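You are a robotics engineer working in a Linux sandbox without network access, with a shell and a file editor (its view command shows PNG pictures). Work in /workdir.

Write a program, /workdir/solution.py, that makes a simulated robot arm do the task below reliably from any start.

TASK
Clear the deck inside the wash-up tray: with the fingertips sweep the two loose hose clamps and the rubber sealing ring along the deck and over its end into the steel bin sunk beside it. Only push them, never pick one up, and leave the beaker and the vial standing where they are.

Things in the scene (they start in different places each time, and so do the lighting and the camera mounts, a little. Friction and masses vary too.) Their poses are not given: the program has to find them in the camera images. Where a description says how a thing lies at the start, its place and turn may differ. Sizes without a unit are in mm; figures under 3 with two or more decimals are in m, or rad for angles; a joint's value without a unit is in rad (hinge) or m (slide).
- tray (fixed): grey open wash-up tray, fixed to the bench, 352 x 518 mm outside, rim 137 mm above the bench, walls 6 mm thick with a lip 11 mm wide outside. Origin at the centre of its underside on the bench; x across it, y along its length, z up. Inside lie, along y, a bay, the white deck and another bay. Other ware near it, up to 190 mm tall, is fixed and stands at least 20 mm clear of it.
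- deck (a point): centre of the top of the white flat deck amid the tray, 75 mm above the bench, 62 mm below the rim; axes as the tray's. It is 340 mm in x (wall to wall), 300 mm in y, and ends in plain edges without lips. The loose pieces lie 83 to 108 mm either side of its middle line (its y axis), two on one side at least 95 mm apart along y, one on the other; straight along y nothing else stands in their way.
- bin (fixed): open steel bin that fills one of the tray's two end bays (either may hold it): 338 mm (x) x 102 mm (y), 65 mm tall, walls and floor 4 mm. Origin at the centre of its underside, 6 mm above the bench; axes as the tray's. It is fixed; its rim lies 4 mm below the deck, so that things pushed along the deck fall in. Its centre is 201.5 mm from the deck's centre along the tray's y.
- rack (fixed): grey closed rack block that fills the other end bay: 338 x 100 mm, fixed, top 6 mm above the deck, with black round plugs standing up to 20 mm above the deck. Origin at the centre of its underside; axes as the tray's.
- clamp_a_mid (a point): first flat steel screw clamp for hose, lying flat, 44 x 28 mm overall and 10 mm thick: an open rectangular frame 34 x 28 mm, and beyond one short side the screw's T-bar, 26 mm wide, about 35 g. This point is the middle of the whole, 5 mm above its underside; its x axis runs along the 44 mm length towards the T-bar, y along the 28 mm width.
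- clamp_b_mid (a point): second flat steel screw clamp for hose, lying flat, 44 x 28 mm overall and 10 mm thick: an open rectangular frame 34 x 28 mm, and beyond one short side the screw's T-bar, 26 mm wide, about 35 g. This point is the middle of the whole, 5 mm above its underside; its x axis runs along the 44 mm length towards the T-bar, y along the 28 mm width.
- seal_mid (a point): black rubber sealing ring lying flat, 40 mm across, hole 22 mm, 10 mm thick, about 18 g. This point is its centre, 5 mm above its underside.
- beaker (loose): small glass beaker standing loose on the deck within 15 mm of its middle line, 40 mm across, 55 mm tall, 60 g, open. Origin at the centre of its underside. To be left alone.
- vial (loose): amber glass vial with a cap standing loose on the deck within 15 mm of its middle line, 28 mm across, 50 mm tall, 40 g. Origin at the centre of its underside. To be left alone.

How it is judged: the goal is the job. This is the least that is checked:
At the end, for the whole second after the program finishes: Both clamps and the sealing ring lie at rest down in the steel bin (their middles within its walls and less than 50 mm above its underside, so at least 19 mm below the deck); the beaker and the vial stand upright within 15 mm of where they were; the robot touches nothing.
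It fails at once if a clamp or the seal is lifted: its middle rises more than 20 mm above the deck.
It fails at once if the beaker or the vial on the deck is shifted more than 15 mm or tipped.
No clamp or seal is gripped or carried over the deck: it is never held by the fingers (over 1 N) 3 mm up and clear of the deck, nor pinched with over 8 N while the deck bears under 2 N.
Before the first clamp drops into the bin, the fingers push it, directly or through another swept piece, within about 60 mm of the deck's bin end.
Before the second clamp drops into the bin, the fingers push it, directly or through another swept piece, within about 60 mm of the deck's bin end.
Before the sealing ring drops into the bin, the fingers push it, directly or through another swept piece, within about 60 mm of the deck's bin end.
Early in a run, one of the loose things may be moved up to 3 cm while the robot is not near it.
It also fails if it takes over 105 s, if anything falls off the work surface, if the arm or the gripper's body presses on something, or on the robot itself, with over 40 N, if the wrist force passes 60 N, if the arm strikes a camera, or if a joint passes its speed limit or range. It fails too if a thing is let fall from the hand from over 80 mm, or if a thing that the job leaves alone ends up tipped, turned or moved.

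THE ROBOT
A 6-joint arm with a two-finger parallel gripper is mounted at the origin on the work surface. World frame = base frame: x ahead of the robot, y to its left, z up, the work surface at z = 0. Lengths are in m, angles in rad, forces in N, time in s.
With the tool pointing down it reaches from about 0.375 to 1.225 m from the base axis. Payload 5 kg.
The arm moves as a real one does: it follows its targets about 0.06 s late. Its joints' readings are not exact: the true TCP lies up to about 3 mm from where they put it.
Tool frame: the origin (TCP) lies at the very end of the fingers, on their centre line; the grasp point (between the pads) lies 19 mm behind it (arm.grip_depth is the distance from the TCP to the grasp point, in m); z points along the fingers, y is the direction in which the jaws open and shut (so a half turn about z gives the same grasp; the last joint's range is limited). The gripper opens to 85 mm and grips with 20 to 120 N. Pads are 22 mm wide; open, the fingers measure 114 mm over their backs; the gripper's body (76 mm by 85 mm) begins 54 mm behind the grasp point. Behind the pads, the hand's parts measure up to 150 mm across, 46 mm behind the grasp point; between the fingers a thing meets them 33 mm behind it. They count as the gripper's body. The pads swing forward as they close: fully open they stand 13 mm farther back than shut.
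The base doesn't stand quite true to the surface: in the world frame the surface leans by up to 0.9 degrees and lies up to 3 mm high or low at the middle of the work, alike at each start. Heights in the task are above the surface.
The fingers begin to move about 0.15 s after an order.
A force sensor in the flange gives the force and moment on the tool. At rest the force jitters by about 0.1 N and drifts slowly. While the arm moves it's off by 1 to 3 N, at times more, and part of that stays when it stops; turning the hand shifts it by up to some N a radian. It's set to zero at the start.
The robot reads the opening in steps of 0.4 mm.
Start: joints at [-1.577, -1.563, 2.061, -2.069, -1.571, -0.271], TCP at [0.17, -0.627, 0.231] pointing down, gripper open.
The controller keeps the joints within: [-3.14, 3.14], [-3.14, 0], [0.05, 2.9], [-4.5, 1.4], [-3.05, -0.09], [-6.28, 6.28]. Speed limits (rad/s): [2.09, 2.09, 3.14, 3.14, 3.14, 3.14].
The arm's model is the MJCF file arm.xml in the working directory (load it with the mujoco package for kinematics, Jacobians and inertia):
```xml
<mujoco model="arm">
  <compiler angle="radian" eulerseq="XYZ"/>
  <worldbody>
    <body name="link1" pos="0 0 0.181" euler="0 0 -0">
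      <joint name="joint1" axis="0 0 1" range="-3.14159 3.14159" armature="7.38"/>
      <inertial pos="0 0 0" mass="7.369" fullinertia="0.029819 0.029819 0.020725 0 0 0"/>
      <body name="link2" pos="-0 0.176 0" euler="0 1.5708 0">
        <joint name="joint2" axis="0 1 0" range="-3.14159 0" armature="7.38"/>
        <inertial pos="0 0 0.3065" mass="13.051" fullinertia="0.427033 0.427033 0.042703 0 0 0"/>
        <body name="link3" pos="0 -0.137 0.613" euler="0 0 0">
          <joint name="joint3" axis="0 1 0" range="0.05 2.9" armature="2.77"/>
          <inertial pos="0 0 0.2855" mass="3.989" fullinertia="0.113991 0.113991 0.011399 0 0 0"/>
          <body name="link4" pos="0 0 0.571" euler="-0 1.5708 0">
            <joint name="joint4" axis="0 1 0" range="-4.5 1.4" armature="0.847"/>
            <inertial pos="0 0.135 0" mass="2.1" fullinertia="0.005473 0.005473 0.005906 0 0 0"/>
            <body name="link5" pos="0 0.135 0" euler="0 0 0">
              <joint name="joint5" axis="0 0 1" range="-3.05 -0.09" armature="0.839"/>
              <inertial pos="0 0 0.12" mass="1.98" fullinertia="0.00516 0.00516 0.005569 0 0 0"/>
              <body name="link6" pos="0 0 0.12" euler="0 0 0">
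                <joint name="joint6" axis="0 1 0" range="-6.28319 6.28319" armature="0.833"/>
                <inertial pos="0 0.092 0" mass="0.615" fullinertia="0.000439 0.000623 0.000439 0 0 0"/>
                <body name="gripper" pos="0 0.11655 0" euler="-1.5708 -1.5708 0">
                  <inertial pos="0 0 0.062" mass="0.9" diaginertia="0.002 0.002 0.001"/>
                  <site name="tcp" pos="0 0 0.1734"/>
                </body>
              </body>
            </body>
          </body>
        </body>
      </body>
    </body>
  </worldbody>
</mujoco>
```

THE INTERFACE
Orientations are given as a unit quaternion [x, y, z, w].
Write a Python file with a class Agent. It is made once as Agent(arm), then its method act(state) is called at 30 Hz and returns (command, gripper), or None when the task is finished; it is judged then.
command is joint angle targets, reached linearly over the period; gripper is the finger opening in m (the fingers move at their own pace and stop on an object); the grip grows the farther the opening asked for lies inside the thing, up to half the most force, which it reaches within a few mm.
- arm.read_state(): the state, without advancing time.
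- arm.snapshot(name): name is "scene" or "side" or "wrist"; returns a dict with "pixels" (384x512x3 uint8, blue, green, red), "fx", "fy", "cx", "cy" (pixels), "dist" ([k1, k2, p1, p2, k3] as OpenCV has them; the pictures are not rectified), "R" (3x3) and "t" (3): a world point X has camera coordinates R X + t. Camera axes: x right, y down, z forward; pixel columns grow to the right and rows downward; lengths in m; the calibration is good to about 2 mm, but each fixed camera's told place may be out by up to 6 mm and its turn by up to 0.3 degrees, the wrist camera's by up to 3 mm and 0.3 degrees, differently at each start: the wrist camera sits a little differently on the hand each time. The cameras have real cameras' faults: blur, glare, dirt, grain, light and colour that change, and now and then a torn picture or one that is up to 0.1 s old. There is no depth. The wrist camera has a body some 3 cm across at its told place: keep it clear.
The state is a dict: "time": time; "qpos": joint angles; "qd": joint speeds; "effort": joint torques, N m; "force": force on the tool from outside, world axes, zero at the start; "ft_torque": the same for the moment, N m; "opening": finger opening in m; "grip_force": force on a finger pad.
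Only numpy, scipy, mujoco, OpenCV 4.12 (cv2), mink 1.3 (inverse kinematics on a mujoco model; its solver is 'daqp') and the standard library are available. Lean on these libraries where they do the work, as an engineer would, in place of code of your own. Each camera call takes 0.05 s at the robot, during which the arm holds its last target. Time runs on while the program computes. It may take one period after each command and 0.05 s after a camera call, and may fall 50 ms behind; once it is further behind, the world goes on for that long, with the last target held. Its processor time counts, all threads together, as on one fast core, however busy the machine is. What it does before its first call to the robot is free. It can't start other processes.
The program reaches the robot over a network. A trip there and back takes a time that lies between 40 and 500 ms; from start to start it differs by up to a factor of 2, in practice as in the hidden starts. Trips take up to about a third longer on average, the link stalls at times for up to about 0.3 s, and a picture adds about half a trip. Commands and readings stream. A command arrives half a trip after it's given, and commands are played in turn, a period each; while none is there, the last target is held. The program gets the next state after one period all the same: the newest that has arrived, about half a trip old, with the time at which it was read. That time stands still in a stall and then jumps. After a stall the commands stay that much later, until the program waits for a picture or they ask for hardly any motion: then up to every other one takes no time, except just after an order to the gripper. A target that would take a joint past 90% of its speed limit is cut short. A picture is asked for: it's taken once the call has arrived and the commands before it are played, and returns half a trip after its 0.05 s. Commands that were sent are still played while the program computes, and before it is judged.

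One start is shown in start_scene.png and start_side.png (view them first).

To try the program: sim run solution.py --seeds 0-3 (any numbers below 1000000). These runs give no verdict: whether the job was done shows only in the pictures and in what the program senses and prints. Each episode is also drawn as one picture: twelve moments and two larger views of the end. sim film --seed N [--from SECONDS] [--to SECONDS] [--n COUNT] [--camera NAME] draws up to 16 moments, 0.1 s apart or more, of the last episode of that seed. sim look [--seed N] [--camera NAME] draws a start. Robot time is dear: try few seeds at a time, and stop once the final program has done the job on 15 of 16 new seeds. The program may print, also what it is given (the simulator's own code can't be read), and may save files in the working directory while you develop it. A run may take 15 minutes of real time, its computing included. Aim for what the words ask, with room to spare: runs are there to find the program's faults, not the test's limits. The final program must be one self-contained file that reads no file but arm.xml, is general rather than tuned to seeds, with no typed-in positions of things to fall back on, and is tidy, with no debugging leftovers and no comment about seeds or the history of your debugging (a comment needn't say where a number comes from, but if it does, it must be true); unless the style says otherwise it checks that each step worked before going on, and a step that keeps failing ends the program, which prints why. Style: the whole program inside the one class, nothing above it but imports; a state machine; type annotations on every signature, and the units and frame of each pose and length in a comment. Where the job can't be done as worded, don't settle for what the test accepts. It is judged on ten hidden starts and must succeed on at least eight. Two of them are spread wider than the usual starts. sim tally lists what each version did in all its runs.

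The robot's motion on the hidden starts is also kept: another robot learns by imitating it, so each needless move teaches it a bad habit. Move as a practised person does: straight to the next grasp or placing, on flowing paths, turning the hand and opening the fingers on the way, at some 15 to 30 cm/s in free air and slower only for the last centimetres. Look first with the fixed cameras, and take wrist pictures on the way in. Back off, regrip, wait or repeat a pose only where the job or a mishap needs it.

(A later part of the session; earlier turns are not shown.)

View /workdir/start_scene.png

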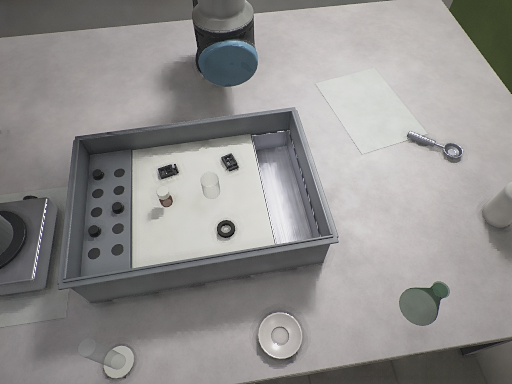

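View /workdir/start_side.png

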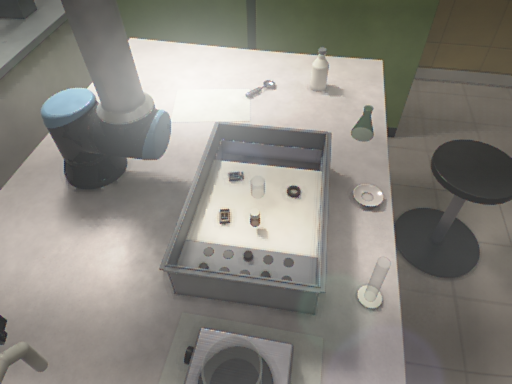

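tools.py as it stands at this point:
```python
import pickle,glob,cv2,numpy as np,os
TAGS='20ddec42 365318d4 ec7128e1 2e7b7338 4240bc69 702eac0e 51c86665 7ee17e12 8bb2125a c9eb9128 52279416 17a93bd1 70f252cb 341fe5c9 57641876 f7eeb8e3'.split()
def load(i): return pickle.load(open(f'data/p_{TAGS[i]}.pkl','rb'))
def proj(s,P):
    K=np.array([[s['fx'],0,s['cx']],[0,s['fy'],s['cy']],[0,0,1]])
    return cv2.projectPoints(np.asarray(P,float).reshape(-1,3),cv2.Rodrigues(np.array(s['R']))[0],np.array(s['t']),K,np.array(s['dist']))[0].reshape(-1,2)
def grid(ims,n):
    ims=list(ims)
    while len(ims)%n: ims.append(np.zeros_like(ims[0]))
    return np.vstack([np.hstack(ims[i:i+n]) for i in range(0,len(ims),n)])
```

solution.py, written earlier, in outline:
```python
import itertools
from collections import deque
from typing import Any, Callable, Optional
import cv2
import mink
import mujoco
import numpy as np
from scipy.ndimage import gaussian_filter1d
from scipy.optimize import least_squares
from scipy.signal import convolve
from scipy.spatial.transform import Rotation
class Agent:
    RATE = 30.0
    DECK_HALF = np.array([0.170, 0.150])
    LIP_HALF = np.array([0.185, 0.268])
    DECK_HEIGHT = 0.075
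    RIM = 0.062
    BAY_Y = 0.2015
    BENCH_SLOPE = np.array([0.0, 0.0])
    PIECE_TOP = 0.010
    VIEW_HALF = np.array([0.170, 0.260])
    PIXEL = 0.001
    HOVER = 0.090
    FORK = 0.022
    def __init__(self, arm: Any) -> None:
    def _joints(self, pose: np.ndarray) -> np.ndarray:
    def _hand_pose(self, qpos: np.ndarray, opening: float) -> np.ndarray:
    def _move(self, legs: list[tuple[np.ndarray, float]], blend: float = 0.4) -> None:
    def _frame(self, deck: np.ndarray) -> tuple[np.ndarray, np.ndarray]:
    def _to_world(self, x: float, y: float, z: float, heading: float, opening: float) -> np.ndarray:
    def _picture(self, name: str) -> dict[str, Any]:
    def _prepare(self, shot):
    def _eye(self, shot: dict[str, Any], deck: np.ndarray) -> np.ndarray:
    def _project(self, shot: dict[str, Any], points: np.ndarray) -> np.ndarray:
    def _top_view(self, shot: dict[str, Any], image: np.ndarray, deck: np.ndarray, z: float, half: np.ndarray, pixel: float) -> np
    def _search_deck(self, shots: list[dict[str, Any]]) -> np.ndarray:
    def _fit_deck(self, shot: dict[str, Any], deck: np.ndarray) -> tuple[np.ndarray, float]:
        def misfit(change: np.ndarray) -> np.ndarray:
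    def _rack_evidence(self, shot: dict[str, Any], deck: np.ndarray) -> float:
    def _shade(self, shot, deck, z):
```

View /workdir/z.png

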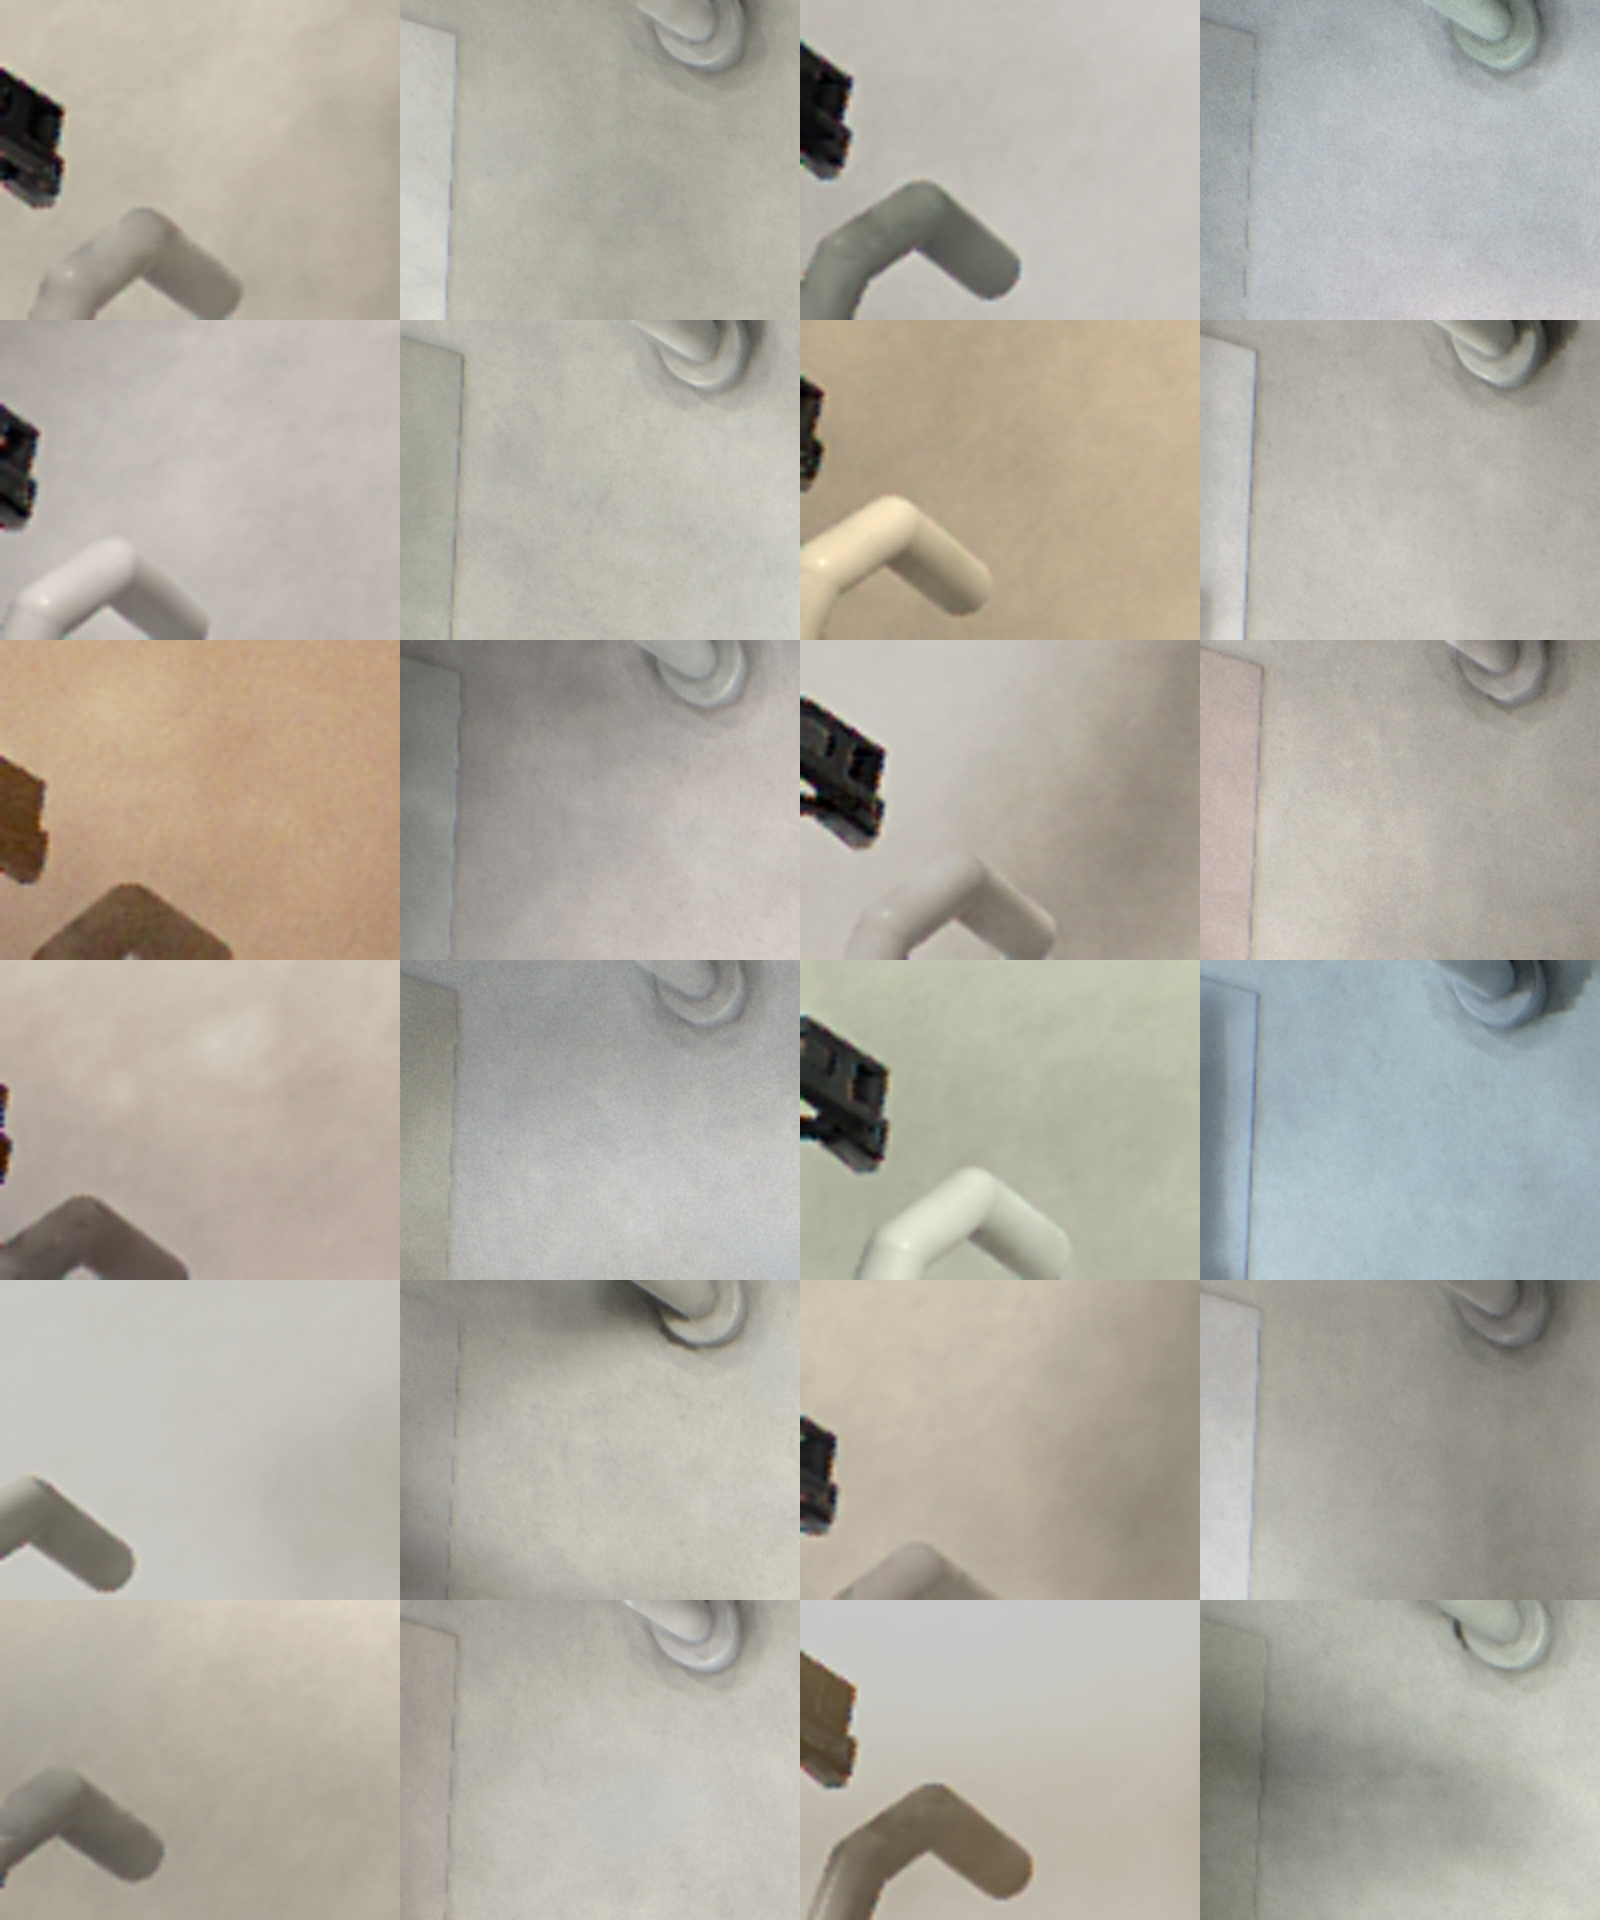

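```bash
cd /workdir; cp solution.py skeleton.py; cat > solution.py <<'E'
from collections import deque
from typing import Any, NamedTuple, Optional

import cv2
import mink
import mujoco
import numpy as np
from scipy.ndimage import gaussian_filter1d
from scipy.optimize import least_squares
from scipy.signal import convolve
from scipy.spatial.transform import Rotation


class Agent:
    """Sweeps two hose clamps and a sealing ring off the deck into the bin, one stroke each.

    The fingers stand a little apart, as a fork that keeps the piece centred while pushing it.

    States: survey -> approach -> check -> aim -> sweep -> approach ... -> check -> done.
    A blocked hand goes through back_off; a step that keeps failing ends the program.

    Lengths are in m, angles in rad, times in s and forces in N. Frames:
      world: the robot's base frame.
      deck:  origin at the centre of the deck's top, y towards the bin, z normal to the bench.
      tool:  origin at the fingertips, z along the fingers, x towards the wrist camera.
    A "deck pose" is [x, y, z, yaw] of the deck frame in the world.
    A "hand pose" is [x, y, z, yaw of tool x, finger opening] in the world, fingers down.
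    """

    class Shot(NamedTuple):
        """An undistorted picture; pixels that show nothing of use are 0."""

        grey: np.ndarray
        blueness: np.ndarray  # blue over red: low on amber glass
        matrix: np.ndarray  # 3x4, world (m) to pixels
        eye: np.ndarray  # camera position, m, world

    class Piece(NamedTuple):
        """A clamp or the ring, as seen from above."""

        centre: np.ndarray  # x, y in m, deck frame
        outline: np.ndarray  # convex hull, rows of x, y in m, deck frame

    class Stroke(NamedTuple):
        """A straight push of one piece over the deck's end."""

        piece: int  # index into the list of pieces
        start: np.ndarray  # where the fingertips come down: x, y in m, deck frame
        heading: float  # rad from the deck's y towards its x
        opening: float  # m; 0 means pushing with the back of the shut fingers
        clearance: float  # m to the nearest thing that must not be touched

    RATE = 30.0  # Hz

    # Height of the bench in the world is BENCH_PLANE @ [x, y, 1], in m. The base's lean is
    # alike at each start; it was calibrated by touching the deck with the fingertips.
    BENCH_PLANE = np.array([0.0047, 0.0050, -0.0046])

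    # Sizes of the things, m, deck frame.
    DECK_HALF = np.array([0.170, 0.150])
    LIP_HALF = np.array([0.185, 0.268])
    DECK_HEIGHT = 0.075  # above the bench
    RIM_TOP = 0.062
    RACK_TOP = 0.006
    RACK_LEDGE = 0.014  # strip of the rack next to the deck that is free of plugs
    BAY_Y = 0.2015
    PIECES = 3
    PIECE_TOP = 0.010
    PIECE_RADIUS = 0.026
    BEAKER_RADIUS, BEAKER_TOP = 0.020, 0.055
    VIAL_RADIUS, VIAL_AMBER_TOP = 0.014, 0.020
    GLASS_HALF = np.array([0.046, 0.130])  # where the beaker and the vial can stand

    # The hand, m, tool frame. Half sizes along y are for shut fingers.
    PAD_HALF = np.array([0.011, 0.008])
    HAND_HALF_AT_GLASS = np.array([0.018, 0.034])  # level with the beaker's top while pushing
    HAND_HALF_AT_RIM = np.array([0.020, 0.039])  # level with the tray's rim while pushing
    # Sections that enclose the hand and wrist: half size in x, half size in y, z.
    HAND_SECTIONS = np.array([[0.011, 0.025, 0.0], [0.022, 0.050, -0.045],
                              [0.045, 0.075, -0.090], [0.065, 0.065, -0.300]])

    # Fingertip heights and places, m, deck frame.
    TRAVEL_Z = 0.175  # above the ware round the tray
    HOVER_Z = 0.090  # above the rim and the glassware
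    SLOW_Z = 0.022
    PUSH_Z = 0.003
    LANE_X = 0.100  # midway between the glassware and the wall
    END_Y = 0.156  # puts the pads' front well past the bin's near wall

    # Fingertip speeds, m/s.
    TRAVEL_SPEED = 0.28
    LIFT_SPEED = 0.22
    PUSH_SPEED = 0.15
    TOUCH_SPEED = 0.07
    TURN_SPEED = 1.5  # rad/s
    BLEND_TIME = 0.4  # s over which speed and direction change

    PIXEL = 0.001  # m per pixel in views of the deck from above
    SAME_PIECE = 0.040  # m within which two sightings are of one piece
    BLOCKED_FORCE = 15.0  # N
    MAX_MISHAPS = 6
    LAST_STROKE_TIME = 88.0  # s

    def __init__(self, arm: Any) -> None:
        cv2.setNumThreads(1)
        self.arm = arm
        model = mujoco.MjModel.from_xml_path("arm.xml")
        self.config = mink.Configuration(model)
        self.task = mink.FrameTask("tcp", "site", position_cost=1.0, orientation_cost=0.3)
        self.limits = [mink.ConfigurationLimit(model)]
        self.states = {"survey": self._survey, "approach": self._approach, "check": self._check,
                       "aim": self._aim, "sweep": self._sweep, "back_off": self._back_off}
        self.phase = "survey"
        self.mishaps = 0
        self.pose = np.zeros(5)  # hand pose last commanded
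        self.legs: list[tuple[np.ndarray, float]] = []  # hand pose and speed (m/s), to be joined
        self.path: deque[np.ndarray] = deque()  # hand poses to send, one per period
        self.deck = np.zeros(4)  # deck pose that the hand steers by
        self.scene_deck = np.zeros(4)  # deck pose as the scene camera sees it
        self.glass = np.full((2, 2), np.nan)  # beaker and vial: x, y in m, deck frame
        self.scene_glass = np.zeros(0)  # the last scene picture's evidence for them
        self.pieces: list[Agent.Piece] = []  # believed to lie on the deck
        self.sighted: list[Agent.Piece] = []  # found in the last scene picture
        self.stroke: Optional[Agent.Stroke] = None
        self.unconfirmed = False  # a piece was swept but not yet seen to be gone

    def act(self, state: dict[str, Any]) -> Optional[tuple[np.ndarray, float]]:
        """Plays the planned path; when it runs out, steps the state machine for the next."""
        if self.path and self.phase != "back_off" and np.linalg.norm(state["force"]) > self.BLOCKED_FORCE:
            self.path.clear()
            self.phase = "back_off"
        while not self.path:
            if self.phase == "done":
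                return None
            self.phase = self.states[self.phase]()
        self.pose = self.path.popleft()
        return self._joints(self.pose), float(self.pose[4])

    # States. Each returns the name of the next.

    def _survey(self) -> str:
        """Finds the deck, the bin's end, the glassware and the pieces with the fixed cameras."""
        state = self.arm.read_state()
        self.config.update(state["qpos"])
        self.pose = self._hand_pose(state)
        shots = [self._picture("scene"), self._picture("side")]
        rough = self._search_deck(shots)
        decks, fits = zip(*(self._fit_deck(shot, rough) for shot in shots))
        if fits[0] < 0.5:
            return self._mishap("the deck was not found", "survey")
        rack = sum(self._rack_evidence(shot, deck) for shot, deck in zip(shots, decks))
        if abs(rack) < 1.0:
            return self._mishap("the bin could not be told from the rack", "survey")
        decks = np.array(decks) + [0.0, 0.0, 0.0, np.pi if rack > 0 else 0.0]
        self.scene_deck = decks[0]
        self.deck = np.average(decks, axis=0, weights=np.square(fits))
        self._place_glass(self._glass_evidence(shots[0], decks[0]))
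        self.pieces = self._find_pieces(shots[0], decks[0])[:self.PIECES]
        if len(self.pieces) < self.PIECES:
            self.pieces += self._new_pieces(self._find_pieces(shots[1], decks[1]))
        if len(self.pieces) != self.PIECES:
            return self._mishap(f"{len(self.pieces)} pieces were found on the deck", "survey")
        return "approach"

    def _approach(self) -> str:
        """Runs on from any pending legs to hover over the start of the next stroke."""
        if self.pieces:
            self.stroke = self._choose_stroke()
            hover = self._stroke_pose(0.0, self.HOVER_Z)
            if not self.legs and not self._over_tray(self.pose):
                self._enter_tray(hover)
            self.legs.append((hover, self.TRAVEL_SPEED))
        self._join_legs()
        return "check"

    def _check(self) -> str:
        """Checks with the scene camera that the swept piece is gone, and where the rest lie."""
        shot = self._picture("scene", self.pose)
        deck, fit = self._fit_deck(shot, self.scene_deck)
        if fit < 0.4:
            return self._mishap("the scene camera's picture was unusable", "check")
        self.scene_glass = self._glass_evidence(shot, deck)
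        self.sighted = self._find_pieces(shot, deck)
        left = self._new_pieces(self.sighted)[:1] if self.unconfirmed else []
        self.unconfirmed = False
        self.pieces = [self._match(piece, self.sighted) or piece for piece in self.pieces] + left
        if left:
            return self._mishap("a swept piece stayed on the deck", "approach")
        if self.pieces:
            return "aim"
        print("Done: the deck is clear.")
        return "done"

    def _aim(self) -> str:
        """Measures the piece and its surroundings with the wrist camera and settles the stroke."""
        index = self.stroke.piece
        sighted = self._match(self.pieces[index], self.sighted)
        for _ in range(2):
            shot = self._picture("wrist", self.pose)
            deck, fit = self._fit_deck(shot, self.deck)
            deck = deck if fit > 0.5 else self.deck
            found = self._match(self.pieces[index], self._find_pieces(shot, deck))
            if found and (not sighted or np.linalg.norm(found.centre - sighted.centre) < 0.008):
                break
        state = self.arm.read_state()
        error = self._hand_pose(state) - self.pose
        if np.linalg.norm(error[:3]) > 0.005 or abs(error[4]) > 0.004:
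            return self._mishap("the hand did not reach its place and opening", "approach")
        if state["time"] > self.LAST_STROKE_TIME:
            print("Stopping: no time is left for another stroke.")
            return "done"
        if not (found or sighted):
            del self.pieces[index]
            return self._mishap("a piece is no longer where it was seen", "approach")
        self.deck = deck
        self.pieces[index] = found or sighted
        self._place_glass(self.scene_glass + self._glass_evidence(shot, deck))
        self.stroke = self._choose_stroke()
        if self.stroke.piece != index:
            return self._mishap("another piece has to go first", "approach")
        if self.stroke.clearance <= 0.0:
            return self._mishap("there is no room for the fingers to push a piece", "check")
        return "sweep"

    def _sweep(self) -> str:
        """Comes down behind the piece, pushes it over the deck's end and lifts the hand."""
        stroke = self.stroke
        length = (self.END_Y - stroke.start[1]) / np.cos(stroke.heading)
        on_rack = self.PAD_HALF[0] + 0.002 - self.DECK_HALF[1] - stroke.start[1]
        self.legs.append((self._stroke_pose(0.0, self.SLOW_Z), self.LIFT_SPEED))
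        if on_rack > 0.0:
            above_rack = (self.RACK_TOP + self.PIECE_TOP) / 2
            self.legs += [(self._stroke_pose(run, above_rack), self.TOUCH_SPEED) for run in (0.0, on_rack + 0.003)]
        down = max(on_rack + 0.008, 0.0) if on_rack > 0.0 else 0.0
        self.legs += [(self._stroke_pose(down, self.PUSH_Z), self.TOUCH_SPEED),
                      (self._stroke_pose(down + 0.020, self.PUSH_Z), self.TOUCH_SPEED),
                      (self._stroke_pose(length, self.PUSH_Z), self.PUSH_SPEED),
                      (self._stroke_pose(length, self.HOVER_Z), self.LIFT_SPEED)]
        del self.pieces[stroke.piece]
        self.unconfirmed = True
        return "approach"

    def _back_off(self) -> str:
        """Lifts the hand straight up after it met something, to look again."""
        if not self.unconfirmed or self._mishap("the hand was blocked", "") == "done":
            self.pieces = []
        up = self.pose.copy()
        up[2] = max(up[2], self.deck[2] + self.HOVER_Z)
        self.legs = [(up, self.LIFT_SPEED)]
        return "approach"

    def _mishap(self, reason: str, retry: str) -> str:
        """Counts a failed step; gives the state to retry from, or ends the program."""
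        self.mishaps += 1
        if self.mishaps > self.MAX_MISHAPS:
            print(f"Stopping: {reason}.")
            return "done"
        print(f"Trying again: {reason}.")
        return retry

    # Planning.

    def _choose_stroke(self) -> Stroke:
        """The next stroke: the side far from the robot first, so that the hand does not hide it
        from the scene camera later, and on each side the piece nearest the bin first."""
        outward = self.deck[:2] @ self._frame(self.deck)[:2, 0]
        order = sorted(range(len(self.pieces)),
                       key=lambda i: (self.pieces[i].centre[0] * outward < 0, -self.pieces[i].centre[1]))
        strokes = []
        for index in order:
            strokes.append(self._plan_stroke(index))
            if strokes[-1].clearance > 0.001:
                break
        return max(strokes, key=lambda stroke: stroke.clearance)

    def _plan_stroke(self, index: int) -> Stroke:
        """Weighs a sure hold on the piece against clearance, over a grid of straight strokes."""
        piece = self.pieces[index]
        openings, hold_costs = np.array([0.022, 0.018, 0.014, 0.0]), np.array([0.0, 1.0, 3.0, 8.0])
        grid = np.meshgrid(np.arange(4), np.linspace(-0.36, 0.36, 37), np.linspace(-0.006, 0.006, 7),
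                           [0.012, 0.008, 0.005, 0.003])
        hold, heading, offset, gap = (axis.ravel() for axis in grid)
        opening = openings[hold]
        ahead = np.column_stack([np.sin(heading), np.cos(heading)])
        right = np.column_stack([np.cos(heading), -np.sin(heading)])

        def half_size(shut: np.ndarray) -> tuple[np.ndarray, np.ndarray]:
            """Half sizes of a part of the hand, along and across the stroke, m."""
            return np.where(opening > 0, shut[0], shut[1]), np.where(opening > 0, shut[1] + opening / 2, shut[0])

        def distance(points: np.ndarray, half: tuple[Any, Any], first: Any, last: Any) -> np.ndarray:
            """From points (m, deck frame) to a box that runs from first to last (m) along the stroke."""
            along = points @ ahead.T - np.sum(start * ahead, axis=1)
            across = np.abs(points @ right.T - np.sum(start * right, axis=1)) - half[1]
            along = np.maximum(first - along, along - last) - half[0]
            outside = np.hypot(along.clip(0.0), across.clip(0.0))
            return (outside + np.maximum(along, across).clip(None, 0.0)).min(axis=0)

        pad = half_size(self.PAD_HALF)
        behind = ((piece.centre - piece.outline) @ ahead.T).max(axis=0) + gap + pad[0]
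        start = piece.centre - behind[:, None] * ahead + offset[:, None] * right
        length = (self.END_Y - start[:, 1]) / ahead[:, 1]
        end_x = start[:, 0] + length * ahead[:, 0]
        at_rim = half_size(self.HAND_HALF_AT_RIM)
        to_wall = (self.DECK_HALF[0] - np.maximum(np.abs(start[:, 0]), np.abs(end_x))
                   - at_rim[1] * ahead[:, 1] - at_rim[0] * np.abs(ahead[:, 0]))
        to_rack = start[:, 1] + self.DECK_HALF[1] - pad[0] - pad[1] * np.abs(ahead[:, 0])
        clearances = [gap, to_wall, to_rack + self.RACK_LEDGE]
        for centre, radius in zip(self.glass[:, None], (self.BEAKER_RADIUS, self.VIAL_RADIUS)):
            clearances.append(distance(centre, half_size(self.HAND_HALF_AT_GLASS), 0.0, length) - radius)
            clearances.append(distance(centre, (0.0, 0.0), behind, length) - radius - self.PIECE_RADIUS)
        for other in self.pieces[:index] + self.pieces[index + 1:]:
            clearances.append(distance(other.outline, pad, 0.0, 0.0))
        clearances = np.array(clearances)
        cost = (hold_costs[hold] + (offset / 0.004) ** 2 + (heading / 0.15) ** 2
                + ((np.abs(end_x) - self.LANE_X) / 0.025) ** 2 + 3.0 * (to_rack < 0.002)
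                + 20.0 * np.exp(-clearances / 0.003).sum(axis=0))
        best = cost.argmin()
        return self.Stroke(index, start[best], heading[best], opening[best], clearances[:, best].min())

    # Motion.

    def _stroke_pose(self, run: float, z: float) -> np.ndarray:
        """Hand pose at a run (m) along the stroke and a height z (m) above the deck."""
        stroke = self.stroke
        x, y = stroke.start + run * np.array([np.sin(stroke.heading), np.cos(stroke.heading)])
        yaw = self.deck[3] + np.pi / 2 - stroke.heading
        if stroke.opening == 0.0:
            yaw += np.copysign(np.pi / 2, stroke.start[0])  # wrist camera away from the wall
        return np.array([*(self._frame(self.deck) @ [x, y, z, 1.0])[:3], yaw, stroke.opening])

    def _over_tray(self, pose: np.ndarray) -> bool:
        """Whether a hand pose is above the tray, well inside its lip."""
        local = np.linalg.solve(self._frame(self.deck), [*pose[:3], 1.0])
        return bool(np.all(np.abs(local[:2]) < self.LIP_HALF - 0.03))

    def _enter_tray(self, hover: np.ndarray) -> None:
        """Adds legs from the start towards a hand pose, high until they are over the tray."""
        line = np.linspace(self.pose, self._unwind(hover, self.pose), 20)
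        line[:, 2] = self.deck[2] + self.TRAVEL_Z
        line[:3, 3] = self.pose[3]  # the wrist camera swings only once clear of the start
        line[2:, 3] = np.linspace(self.pose[3], line[-1, 3], 18)
        for pose in line[2:-2]:
            pose[:2] *= max(1.0, 0.42 / np.hypot(*pose[:2]))  # m from the base axis at least
            self.legs.append((pose, self.TRAVEL_SPEED))
            if self._over_tray(pose):
                break

    @staticmethod
    def _unwind(pose: np.ndarray, before: np.ndarray) -> np.ndarray:
        """The hand pose with its yaw counted so that the last joint turns least from before."""
        swing = np.arctan2(pose[1], pose[0]) - np.arctan2(before[1], before[0])
        turns = np.round((pose[3] - before[3] - swing) / (2 * np.pi))
        return pose - [0.0, 0.0, 0.0, 2 * np.pi * turns, 0.0]

    def _join_legs(self) -> None:
        """Turns the pending legs into one flowing path: timed lines, smoothed over BLEND_TIME."""
        poses, times = [self.pose], [0.0]
        for pose, speed in self.legs:
            poses.append(self._unwind(pose, poses[-1]))
            step = poses[-1] - poses[-2]
            times.append(times[-1] + max(np.linalg.norm(step[:3]) / speed, abs(step[3]) / self.TURN_SPEED, 1e-3))
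        self.legs = []
        window = np.hanning(round(self.BLEND_TIME * self.RATE) + 2)[1:-1]
        ticks = np.arange(2 - len(window), np.ceil(times[-1] * self.RATE) + len(window)) / self.RATE
        lines = np.column_stack([np.interp(ticks, times, part) for part in np.transpose(poses)])
        self.path.extend(convolve(lines, window[:, None] / window.sum(), mode="valid", method="direct"))

    @staticmethod
    def _tool(pose: np.ndarray) -> mink.SE3:
        """The tool frame in the world for a hand pose."""
        turn = mink.SO3.from_z_radians(pose[3]) @ mink.SO3.from_x_radians(np.pi)
        return mink.SE3.from_rotation_and_translation(turn, pose[:3])

    def _joints(self, pose: np.ndarray) -> np.ndarray:
        """Joint angles (rad) for a hand pose near the last one."""
        self.task.set_target(self._tool(pose))
        for _ in range(2):
            step = mink.solve_ik(self.config, [self.task], 1.0, "daqp", damping=1e-8, limits=self.limits)
            self.config.integrate_inplace(step, 1.0)
        return self.config.q

    def _hand_pose(self, state: dict[str, Any]) -> np.ndarray:
        """The hand pose that a state reports."""
        config = mink.Configuration(self.config.model, state["qpos"])
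        tool = config.get_transform_frame_to_world("tcp", "site").as_matrix()
        return np.array([*tool[:3, 3], np.arctan2(tool[1, 0], tool[0, 0]), state["opening"]])

    # Perception.

    def _frame(self, deck: np.ndarray) -> np.ndarray:
        """The 4x4 transform from the deck frame to the world for a deck pose."""
        lean = Rotation.from_rotvec([self.BENCH_PLANE[1], -self.BENCH_PLANE[0], 0.0])
        frame = np.eye(4)
        frame[:3, :3] = (lean * Rotation.from_rotvec([0.0, 0.0, deck[3]])).as_matrix()
        frame[:3, 3] = deck[:3]
        return frame

    def _deck_pose(self, x: float, y: float, yaw: float) -> np.ndarray:
        """The deck pose of a tray that stands on the bench at x, y (m, world)."""
        return np.array([x, y, self.BENCH_PLANE @ [x, y, 1.0] + self.DECK_HEIGHT, yaw])

    def _picture(self, camera: str, hand: Optional[np.ndarray] = None) -> Shot:
        """Takes a picture, and blanks out the hand if its hand pose is given."""
        raw = self.arm.snapshot(camera)
        lens = np.array([[raw["fx"], 0.0, raw["cx"]], [0.0, raw["fy"], raw["cy"]], [0.0, 0.0, 1.0]])
        matrix = lens @ np.column_stack([raw["R"], raw["t"]])
        colour = cv2.undistort(raw["pixels"].astype(np.float32) + 6.0, lens, raw["dist"])
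        if hand is not None:
            corners = np.array([[sx * x, sy * y, z, 1.0] for x, y, z in self.HAND_SECTIONS
                                for sx in (-1, 1) for sy in (-1, 1)])
            rays = corners @ (matrix @ self._tool(hand).as_matrix()).T
            rays = rays[rays[:, 2] > 0.02]
            hull = cv2.convexHull((rays[:, :2] / rays[:, 2:]).astype(np.int32))
            cv2.fillConvexPoly(colour, hull, (0, 0, 0))
            cv2.polylines(colour, [hull], True, (0, 0, 0), 9)
        return self.Shot(cv2.cvtColor(colour, cv2.COLOR_BGR2GRAY), colour[..., 0] / colour[..., 2].clip(1.0),
                         matrix, -raw["R"].T @ raw["t"])

    def _top_view(self, shot: Shot, image: np.ndarray, deck: np.ndarray, z: float,
                  half: np.ndarray, pixel: float) -> np.ndarray:
        """An image of a shot laid on the plane z (m, deck frame): columns along x, rows along y,
        reaching half (m) from the centre, at pixel (m) per pixel."""
        plane = np.array([[pixel, 0.0, -half[0]], [0.0, pixel, -half[1]], [0.0, 0.0, z], [0.0, 0.0, 1.0]])
        size = tuple(int(n) + 1 for n in np.round(2 * half / pixel))
        return cv2.warpPerspective(image, shot.matrix @ self._frame(deck) @ plane, size,
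                                   flags=cv2.INTER_LINEAR | cv2.WARP_INVERSE_MAP)

    def _search_deck(self, shots: list[Shot]) -> np.ndarray:
        """A rough deck pose: where a bright deck sits within a dark lip, anywhere in reach ahead."""
        pixel, n = 0.006, 161
        middle = self._deck_pose(0.65, 0.0, 0.0)
        half = np.full(2, pixel * (n - 1) / 2)
        images = [np.log(cv2.blur(shot.grey, (3, 3)).clip(1.0)) for shot in shots]
        layers = []
        for z, size, sign in ((0.0, self.DECK_HALF, 1), (self.RIM_TOP, self.LIP_HALF, -1)):
            views = [self._top_view(shot, image, middle, z, half, pixel) for shot, image in zip(shots, images)]
            layers.append((sign * np.mean(views, axis=0), np.round(size / pixel).astype(int)))
        best, deck = -np.inf, middle
        for degrees in range(-60, 61, 3):
            turn = cv2.getRotationMatrix2D(((n - 1) / 2, (n - 1) / 2), degrees, 1.0)
            score = np.zeros((n, n), np.float32)
            for view, (half_x, half_y) in layers:
                turned = cv2.warpAffine(view, turn, (n, n), borderMode=cv2.BORDER_REPLICATE)
                for axis, reach, side in ((1, half_x, (1, 2 * half_y + 1)), (0, half_y, (2 * half_x + 1, 1))):
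                    rise = cv2.blur(np.clip(np.roll(turned, -2, axis) - np.roll(turned, 2, axis), -0.3, 0.3), side)
                    score += np.roll(rise, reach, axis) - np.roll(rise, -reach, axis)
            _, peak, _, at = cv2.minMaxLoc(score)
            if peak > best:
                x, y = middle[:2] + cv2.invertAffineTransform(turn) @ [*at, 1.0] * pixel - half
                best, deck = peak, self._deck_pose(x, y, np.radians(degrees))
        return deck

    def _fit_deck(self, shot: Shot, deck: np.ndarray) -> tuple[np.ndarray, float]:
        """Fits a deck pose to the borders of the white; gives it and the share of them that agree."""
        frame = self._frame(deck)
        eye = np.linalg.solve(frame, [*shot.eye, 1.0])
        along = np.linspace(-0.135, 0.135, 28)
        points, normals = [], []  # m, deck frame
        for side in (-1.0, 1.0):
            z = 0.0 if side * eye[0] < self.DECK_HALF[0] else self.RIM_TOP  # a near wall hides its foot
            points += [(side * self.DECK_HALF[0], a + (eye[1] - a) * z / eye[2], z) for a in along]
            points += [(a, side * self.DECK_HALF[1], 0.0) for a in along]
            normals += [(side, 0.0, 0.0)] * len(along) + [(0.0, side, 0.0)] * len(along)
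        points, normals = np.array(points), np.array(normals)
        probes = points[:, None] + normals[:, None] * np.linspace(-0.016, 0.016, 33)[:, None]
        pixels = cv2.perspectiveTransform(probes, shot.matrix @ frame).astype(np.float32)
        profiles = cv2.remap(shot.grey, pixels, None, cv2.INTER_LINEAR)
        fall = -gaussian_filter1d(np.log(profiles.clip(1.0)), 1.5, axis=1, order=1)
        seen = profiles.min(axis=1) > 5.0
        found = seen & (fall.max(axis=1) > 0.025)
        edges = probes[np.arange(len(points)), fall.argmax(axis=1)]
        gaps = np.sum((edges - points) * normals, axis=1)[found]
        slopes = np.column_stack([normals[:, :2], np.cross(points, normals)[:, 2]])[found]

        def misfit(change: np.ndarray) -> np.ndarray:
            """Gaps (m) left by a small change of x, y and yaw, and a weak pull towards none."""
            return np.concatenate([gaps - slopes @ change, change * [0.15, 0.15, 0.1]])

        change = np.zeros(3)
        for loss in ("soft_l1", "cauchy"):
            change = least_squares(misfit, change, loss=loss, f_scale=0.0015, ftol=1e-3).x
        x, y = (frame @ [*change[:2], 0.0, 1.0])[:2]
        agreeing = np.sum(np.abs(gaps - slopes @ change) < 0.003)
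        return self._deck_pose(x, y, deck[3] + change[2]), agreeing / max(seen.sum(), 15)

    def _rack_evidence(self, shot: Shot, deck: np.ndarray) -> float:
        """Log ratio of dark round spots in the bay at +y to those at -y: only the rack has them."""
        pixel, half = 0.003, np.array([0.150, 0.261])
        view = self._top_view(shot, np.log(shot.grey.clip(1.0)), deck, 2 * self.RACK_TOP, half, pixel)
        view = cv2.GaussianBlur(view, (0, 0), 0.008 / pixel)
        xx, yy, xy = (cv2.Sobel(view, -1, *order) for order in ((2, 0), (0, 2), (1, 1)))
        spots = ((xx + yy) / 2 - np.hypot((xx - yy) / 2, xy)).clip(0.0) ** 2
        y, x = np.indices(view.shape) * pixel - half[::-1, None, None]
        bays = [spots[(np.abs(x) < 0.125) & (np.abs(y - side * self.BAY_Y) < 0.035)].sum() for side in (-1, 1)]
        return float(np.log((bays[1] + 1e-3) / (bays[0] + 1e-3)))

    def _glass_evidence(self, shot: Shot, deck: np.ndarray) -> np.ndarray:
        """For the beaker and the vial, a map over GLASS_HALF of how well its outline fits there."""
        pixel, border = 2 * self.PIXEL, 12
        half = self.GLASS_HALF + border * pixel
        y, x = (np.indices((2 * border + 1,) * 2) - border) * pixel
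        reach = np.hypot(x, y).clip(pixel)
        maps = []
        for image, radius, top, faint in ((shot.grey, self.BEAKER_RADIUS, self.BEAKER_TOP, 0.01),
                                          (shot.blueness, self.VIAL_RADIUS, self.VIAL_AMBER_TOP, 0.06)):
            image = cv2.GaussianBlur(image, (0, 0), 0.8)
            rise = np.zeros((2, 1, 1), np.float32)
            for z in np.linspace(0.0, top, 4):
                view = np.log(self._top_view(shot, image, deck, z, half, pixel).clip(1e-3))
                seen = cv2.erode(self._top_view(shot, shot.grey, deck, z, half, pixel), np.ones((5, 5))) > 5.0
                slope = np.array([cv2.Sobel(view, -1, *order, scale=1 / 8) for order in ((1, 0), (0, 1))])
                rise = rise + seen * slope / (np.hypot(*slope) + faint) / 4
            ring = np.exp(-((reach - radius) / pixel) ** 2) - 0.5 * np.exp(-((reach - radius + 3 * pixel) / pixel) ** 2)
            ring /= ring.clip(0.0).sum()
            fit = sum(cv2.filter2D(part, -1, ring * axis / reach) for part, axis in zip(rise, (x, y)))
            maps.append(fit[border:-border, border:-border])
        return np.array(maps)

    def _place_glass(self, evidence: np.ndarray) -> None:
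        """Puts the beaker and the vial where the evidence is best, favouring where they were."""
        places = np.indices(evidence.shape[1:])[::-1].transpose(1, 2, 0) * 2 * self.PIXEL - self.GLASS_HALF
        free = np.ones(evidence.shape[1:], bool)
        for index in (1, 0):  # the vial is the plainer to see, and the beaker cannot stand on it
            moved = np.linalg.norm(places - self.glass[index], axis=2)
            score = evidence[index] + 0.1 * (moved < 0.004) - 1.0 * (moved > 0.036) - 2.0 * ~free
            self.glass[index] = places.reshape(-1, 2)[score.argmax()]
            free = np.linalg.norm(places - self.glass[index], axis=2) > self.BEAKER_RADIUS + self.VIAL_RADIUS

    def _shade(self, shot: Shot, deck: np.ndarray) -> np.ndarray:
        """The deck from above as a share of its local white; 1 where it cannot be seen."""
        z = self.PIECE_TOP / 2
        view = self._top_view(shot, shot.grey, deck, z, self.DECK_HALF, self.PIXEL)
        eye = np.linalg.solve(self._frame(deck), [*shot.eye, 1.0])
        x = np.linspace(-1.0, 1.0, view.shape[1]) * self.DECK_HALF[0]
        x_at_rim = x + (eye[0] - x) * (self.RIM_TOP - z) / (eye[2] - z)
        lit = (view > 5.0) & (np.maximum(np.abs(x), np.abs(x_at_rim)) < self.DECK_HALF[0])
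        seen = cv2.erode(lit.astype(np.uint8), np.ones((9, 9), np.uint8), borderValue=0) > 0
        filled = np.where(seen, cv2.GaussianBlur(view, (0, 0), 2.0), np.percentile(view[::4, ::4], 90))
        # Closing along y wipes out the pieces but keeps the long shadows of the walls.
        white = cv2.morphologyEx(filled, cv2.MORPH_CLOSE, np.ones((round(0.081 / self.PIXEL), 1), np.uint8))
        return np.where(seen, view / white.clip(1.0), 1.0).astype(np.float32)

    def _find_pieces(self, shot: Shot, deck: np.ndarray) -> list[Piece]:
        """Dark spots of a piece's size on the deck, the plainest first."""
        reach = round(0.031 / self.PIXEL)
        shade = np.pad(self._shade(shot, deck), reach, constant_values=1.0)
        radius = np.hypot(*(np.indices((2 * reach + 1,) * 2) - reach)) * self.PIXEL
        disc = (radius < 0.0215).astype(np.float32)
        cover = cv2.filter2D(np.clip((0.8 - shade) / 0.4, 0.0, 1.0), -1, disc / disc.sum())
        cover = cover[reach:-reach, reach:-reach].copy()
        pieces = []
        while cover.max() > 0.25:
            at = cv2.minMaxLoc(cover)[3]
            cv2.circle(cover, at, round(0.034 / self.PIXEL), 0.0, -1)
            patch = shade[at[1]:at[1] + 2 * reach + 1, at[0]:at[0] + 2 * reach + 1]
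            dark = np.percentile(patch[disc > 0], 12)
            mask = ((patch < dark + 0.4 * (1.0 - dark)) & (radius < reach * self.PIXEL)).astype(np.uint8)
            mask = cv2.morphologyEx(mask, cv2.MORPH_CLOSE, np.ones((5, 5), np.uint8))
            mask = cv2.morphologyEx(mask, cv2.MORPH_OPEN, np.ones((3, 3), np.uint8))
            if dark > 0.52 or not mask.any():
                continue
            hull = cv2.convexHull(cv2.findNonZero(mask))
            moments = cv2.moments(hull)
            if not 8e-4 < moments["m00"] * self.PIXEL ** 2 < 21e-4:  # m^2
                continue
            corner = (np.array(at) - reach) * self.PIXEL - self.DECK_HALF
            centre = corner + np.array([moments["m10"], moments["m01"]]) / moments["m00"] * self.PIXEL
            if np.linalg.norm(centre - self.glass[1]) > 2 * self.VIAL_RADIUS:
                pieces.append(self.Piece(centre, corner + hull[:, 0] * self.PIXEL))
        return pieces

    def _match(self, piece: Piece, others: list[Piece]) -> Optional[Piece]:
        """The one of the others that lies where the piece does, if any."""
        gaps = [np.linalg.norm(other.centre - piece.centre) for other in others]
        return others[int(np.argmin(gaps))] if gaps and min(gaps) < self.SAME_PIECE else None

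    def _new_pieces(self, found: list[Piece]) -> list[Piece]:
        """Those of the found pieces that are not yet known."""
        return [piece for piece in found if not self._match(piece, self.pieces)]
E
cat > t6.py <<'E'
from tools import *
from solution import Agent
import time
np.set_printoptions(linewidth=200,suppress=True,precision=3)
class Arm:
    def __init__(s,d): s.d=d
    def snapshot(s,n): return s.d[n]
    def read_state(s): return s.d['state']
def draw(a,shot,deck):
    v=a._top_view(shot,shot.grey,deck,.003,a.DECK_HALF+.02,.001); v=cv2.cvtColor(cv2.convertScaleAbs(v,alpha=220/np.percentile(v,95)),8)
    px=lambda p:np.round((p+a.DECK_HALF+.02)*1e3).astype(np.int32)
    for g,r in zip(a.glass,(20,14)): cv2.circle(v,tuple(px(g).tolist()),r,(255,0,0))
    for p in a._find_pieces(shot,deck): cv2.polylines(v,[px(p.outline)],True,(0,200,0))
    return v,px
if __name__=='__main__':
  o=[]
  for i in range(16):
    a=Agent(Arm(load(i)));t=time.process_time();r=a._survey();t1=time.process_time()
    s=a._picture('scene');ev=a._glass_evidence(s,a.scene_deck)
    v,px=draw(a,s,a.scene_deck); txt=''
    while a.pieces:
        t2=time.process_time();k=a._choose_stroke();t3=time.process_time();del a.pieces[k.piece]; txt+=' | w%2.0f h%5.2f c%2.0f y%4.0f'%(k.opening*1e3,k.heading,k.clearance*1e3,k.start[1]*1e3)
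        cv2.line(v,tuple(px(k.start).tolist()),tuple(px(k.start+np.array([np.tan(k.heading),1])*(.156-k.start[1])).tolist()),(0,0,255))
    print(i,r,a.deck,a.glass.ravel(),ev.max((1,2)),txt,'%.2f %.3f'%(t1-t,t3-t2));o.append(v)
  cv2.imwrite('z.png',grid(o,4))
E
python t6.py
```

View /workdir/z.png

```text
0 approach [ 0.552 -0.098  0.073  3.072] [-0.01   0.04  -0.002 -0.052] [0.283 0.299]  | w22 h-0.06 c12 y -69 | w22 h 0.00 c11 y  15 | w22 h 0.00 c12 y-105 0.31 0.004
1 approach [0.519 0.107 0.073 3.203] [ 0.    -0.036  0.     0.072] [0.28  0.288]  | w22 h-0.04 c12 y -40 | w22 h 0.02 c12 y  33 | w22 h 0.00 c12 y-103 0.42 0.005
2 approach [ 0.597 -0.016  0.073  3.083] [-0.006  0.094  0.     0.054] [0.278 0.433]  | w22 h 0.00 c12 y-109 | w22 h 0.02 c12 y  26 | w22 h 0.02 c12 y-107 0.37 0.004
3 approach [ 0.593 -0.1    0.073  3.153] [-0.004  0.048  0.002 -0.036] [0.271 0.385]  | w22 h 0.00 c12 y -10 | w22 h 0.02 c12 y  18 | w22 h 0.02 c12 y-115 0.40 0.006
4 approach [0.546 0.112 0.074 3.082] [ 0.042  0.062  0.004 -0.064] [0.319 0.318]  | w22 h 0.00 c12 y -76 | w 0 h 0.04 c 9 y  16 | w 0 h 0.10 c12 y -96 0.39 0.005
5 approach [ 0.519  0.09   0.073 -0.027] [-0.002  0.03  -0.008 -0.046] [0.268 0.257]  | w22 h 0.04 c12 y  23 | w22 h 0.00 c12 y  31 | w22 h-0.04 c12 y -98 0.47 0.004
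6 approach [ 0.567 -0.033  0.073 -0.02 ] [-0.046 -0.062 -0.002  0.048] [0.271 0.296]  | w22 h 0.04 c12 y -98 | w22 h 0.00 c12 y  41 | w 0 h 0.00 c-0 y-102 0.39 0.005
7 approach [0.606 0.084 0.074 3.101] [ 0.    -0.044  0.     0.044] [0.283 0.292]  | w22 h-0.04 c12 y -57 | w22 h 0.00 c12 y  24 | w22 h 0.02 c12 y-118 0.35 0.005
8 approach [ 0.566 -0.043  0.073  0.038] [-0.004 -0.068  0.     0.042] [0.255 0.35 ]  | w22 h 0.04 c12 y -66 | w22 h-0.02 c12 y  28 | w22 h 0.00 c12 y-101 0.30 0.006
9 approach [0.587 0.01  0.073 0.04 ] [ 0.     0.06   0.002 -0.062] [0.309 0.337]  | w22 h 0.00 c12 y  39 | w22 h-0.02 c12 y  17 | w22 h-0.04 c12 y-100 0.44 0.006
10 approach [0.531 0.064 0.073 3.089] [-0.024 -0.03   0.01  -0.044] [0.332 0.243]  | w22 h 0.00 c12 y -12 | w22 h 0.02 c12 y  15 | w22 h 0.04 c12 y -99 0.36 0.005
11 approach [ 0.521 -0.099  0.072 -0.061] [ 0.022 -0.038 -0.01  -0.05 ] [0.306 0.333]  | w18 h-0.10 c 8 y -33 | w22 h 0.00 c12 y  34 | w22 h 0.00 c12 y-124 0.38 0.005
12 approach [ 0.573 -0.048  0.073  3.096] [-0.006 -0.074 -0.004  0.064] [0.273 0.296]  | w22 h 0.00 c12 y-121 | w22 h 0.00 c12 y  31 | w22 h 0.04 c12 y-108 0.39 0.005
13 approach [0.593 0.021 0.073 3.106] [ 0.004  0.058  0.006 -0.06 ] [0.325 0.307]  | w22 h 0.00 c12 y-128 | w22 h 0.00 c12 y  20 | w22 h 0.00 c12 y-128 0.36 0.004
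14 approach [ 0.538 -0.021  0.073  0.053] [-0.004 -0.046  0.01   0.07 ] [0.33  0.323]  | w22 h 0.00 c12 y -37 | w22 h-0.02 c12 y  49 | w22 h-0.02 c12 y-116 0.29 0.006
15 approach [ 0.543  0.086  0.073 -0.067] [-0.046 -0.096 -0.004 -0.058] [0.279 0.264]  | w22 h 0.00 c12 y -53 | w22 h 0.00 c12 y  28 | w 0 h 0.00 c 1 y-131 0.34 0.005
```

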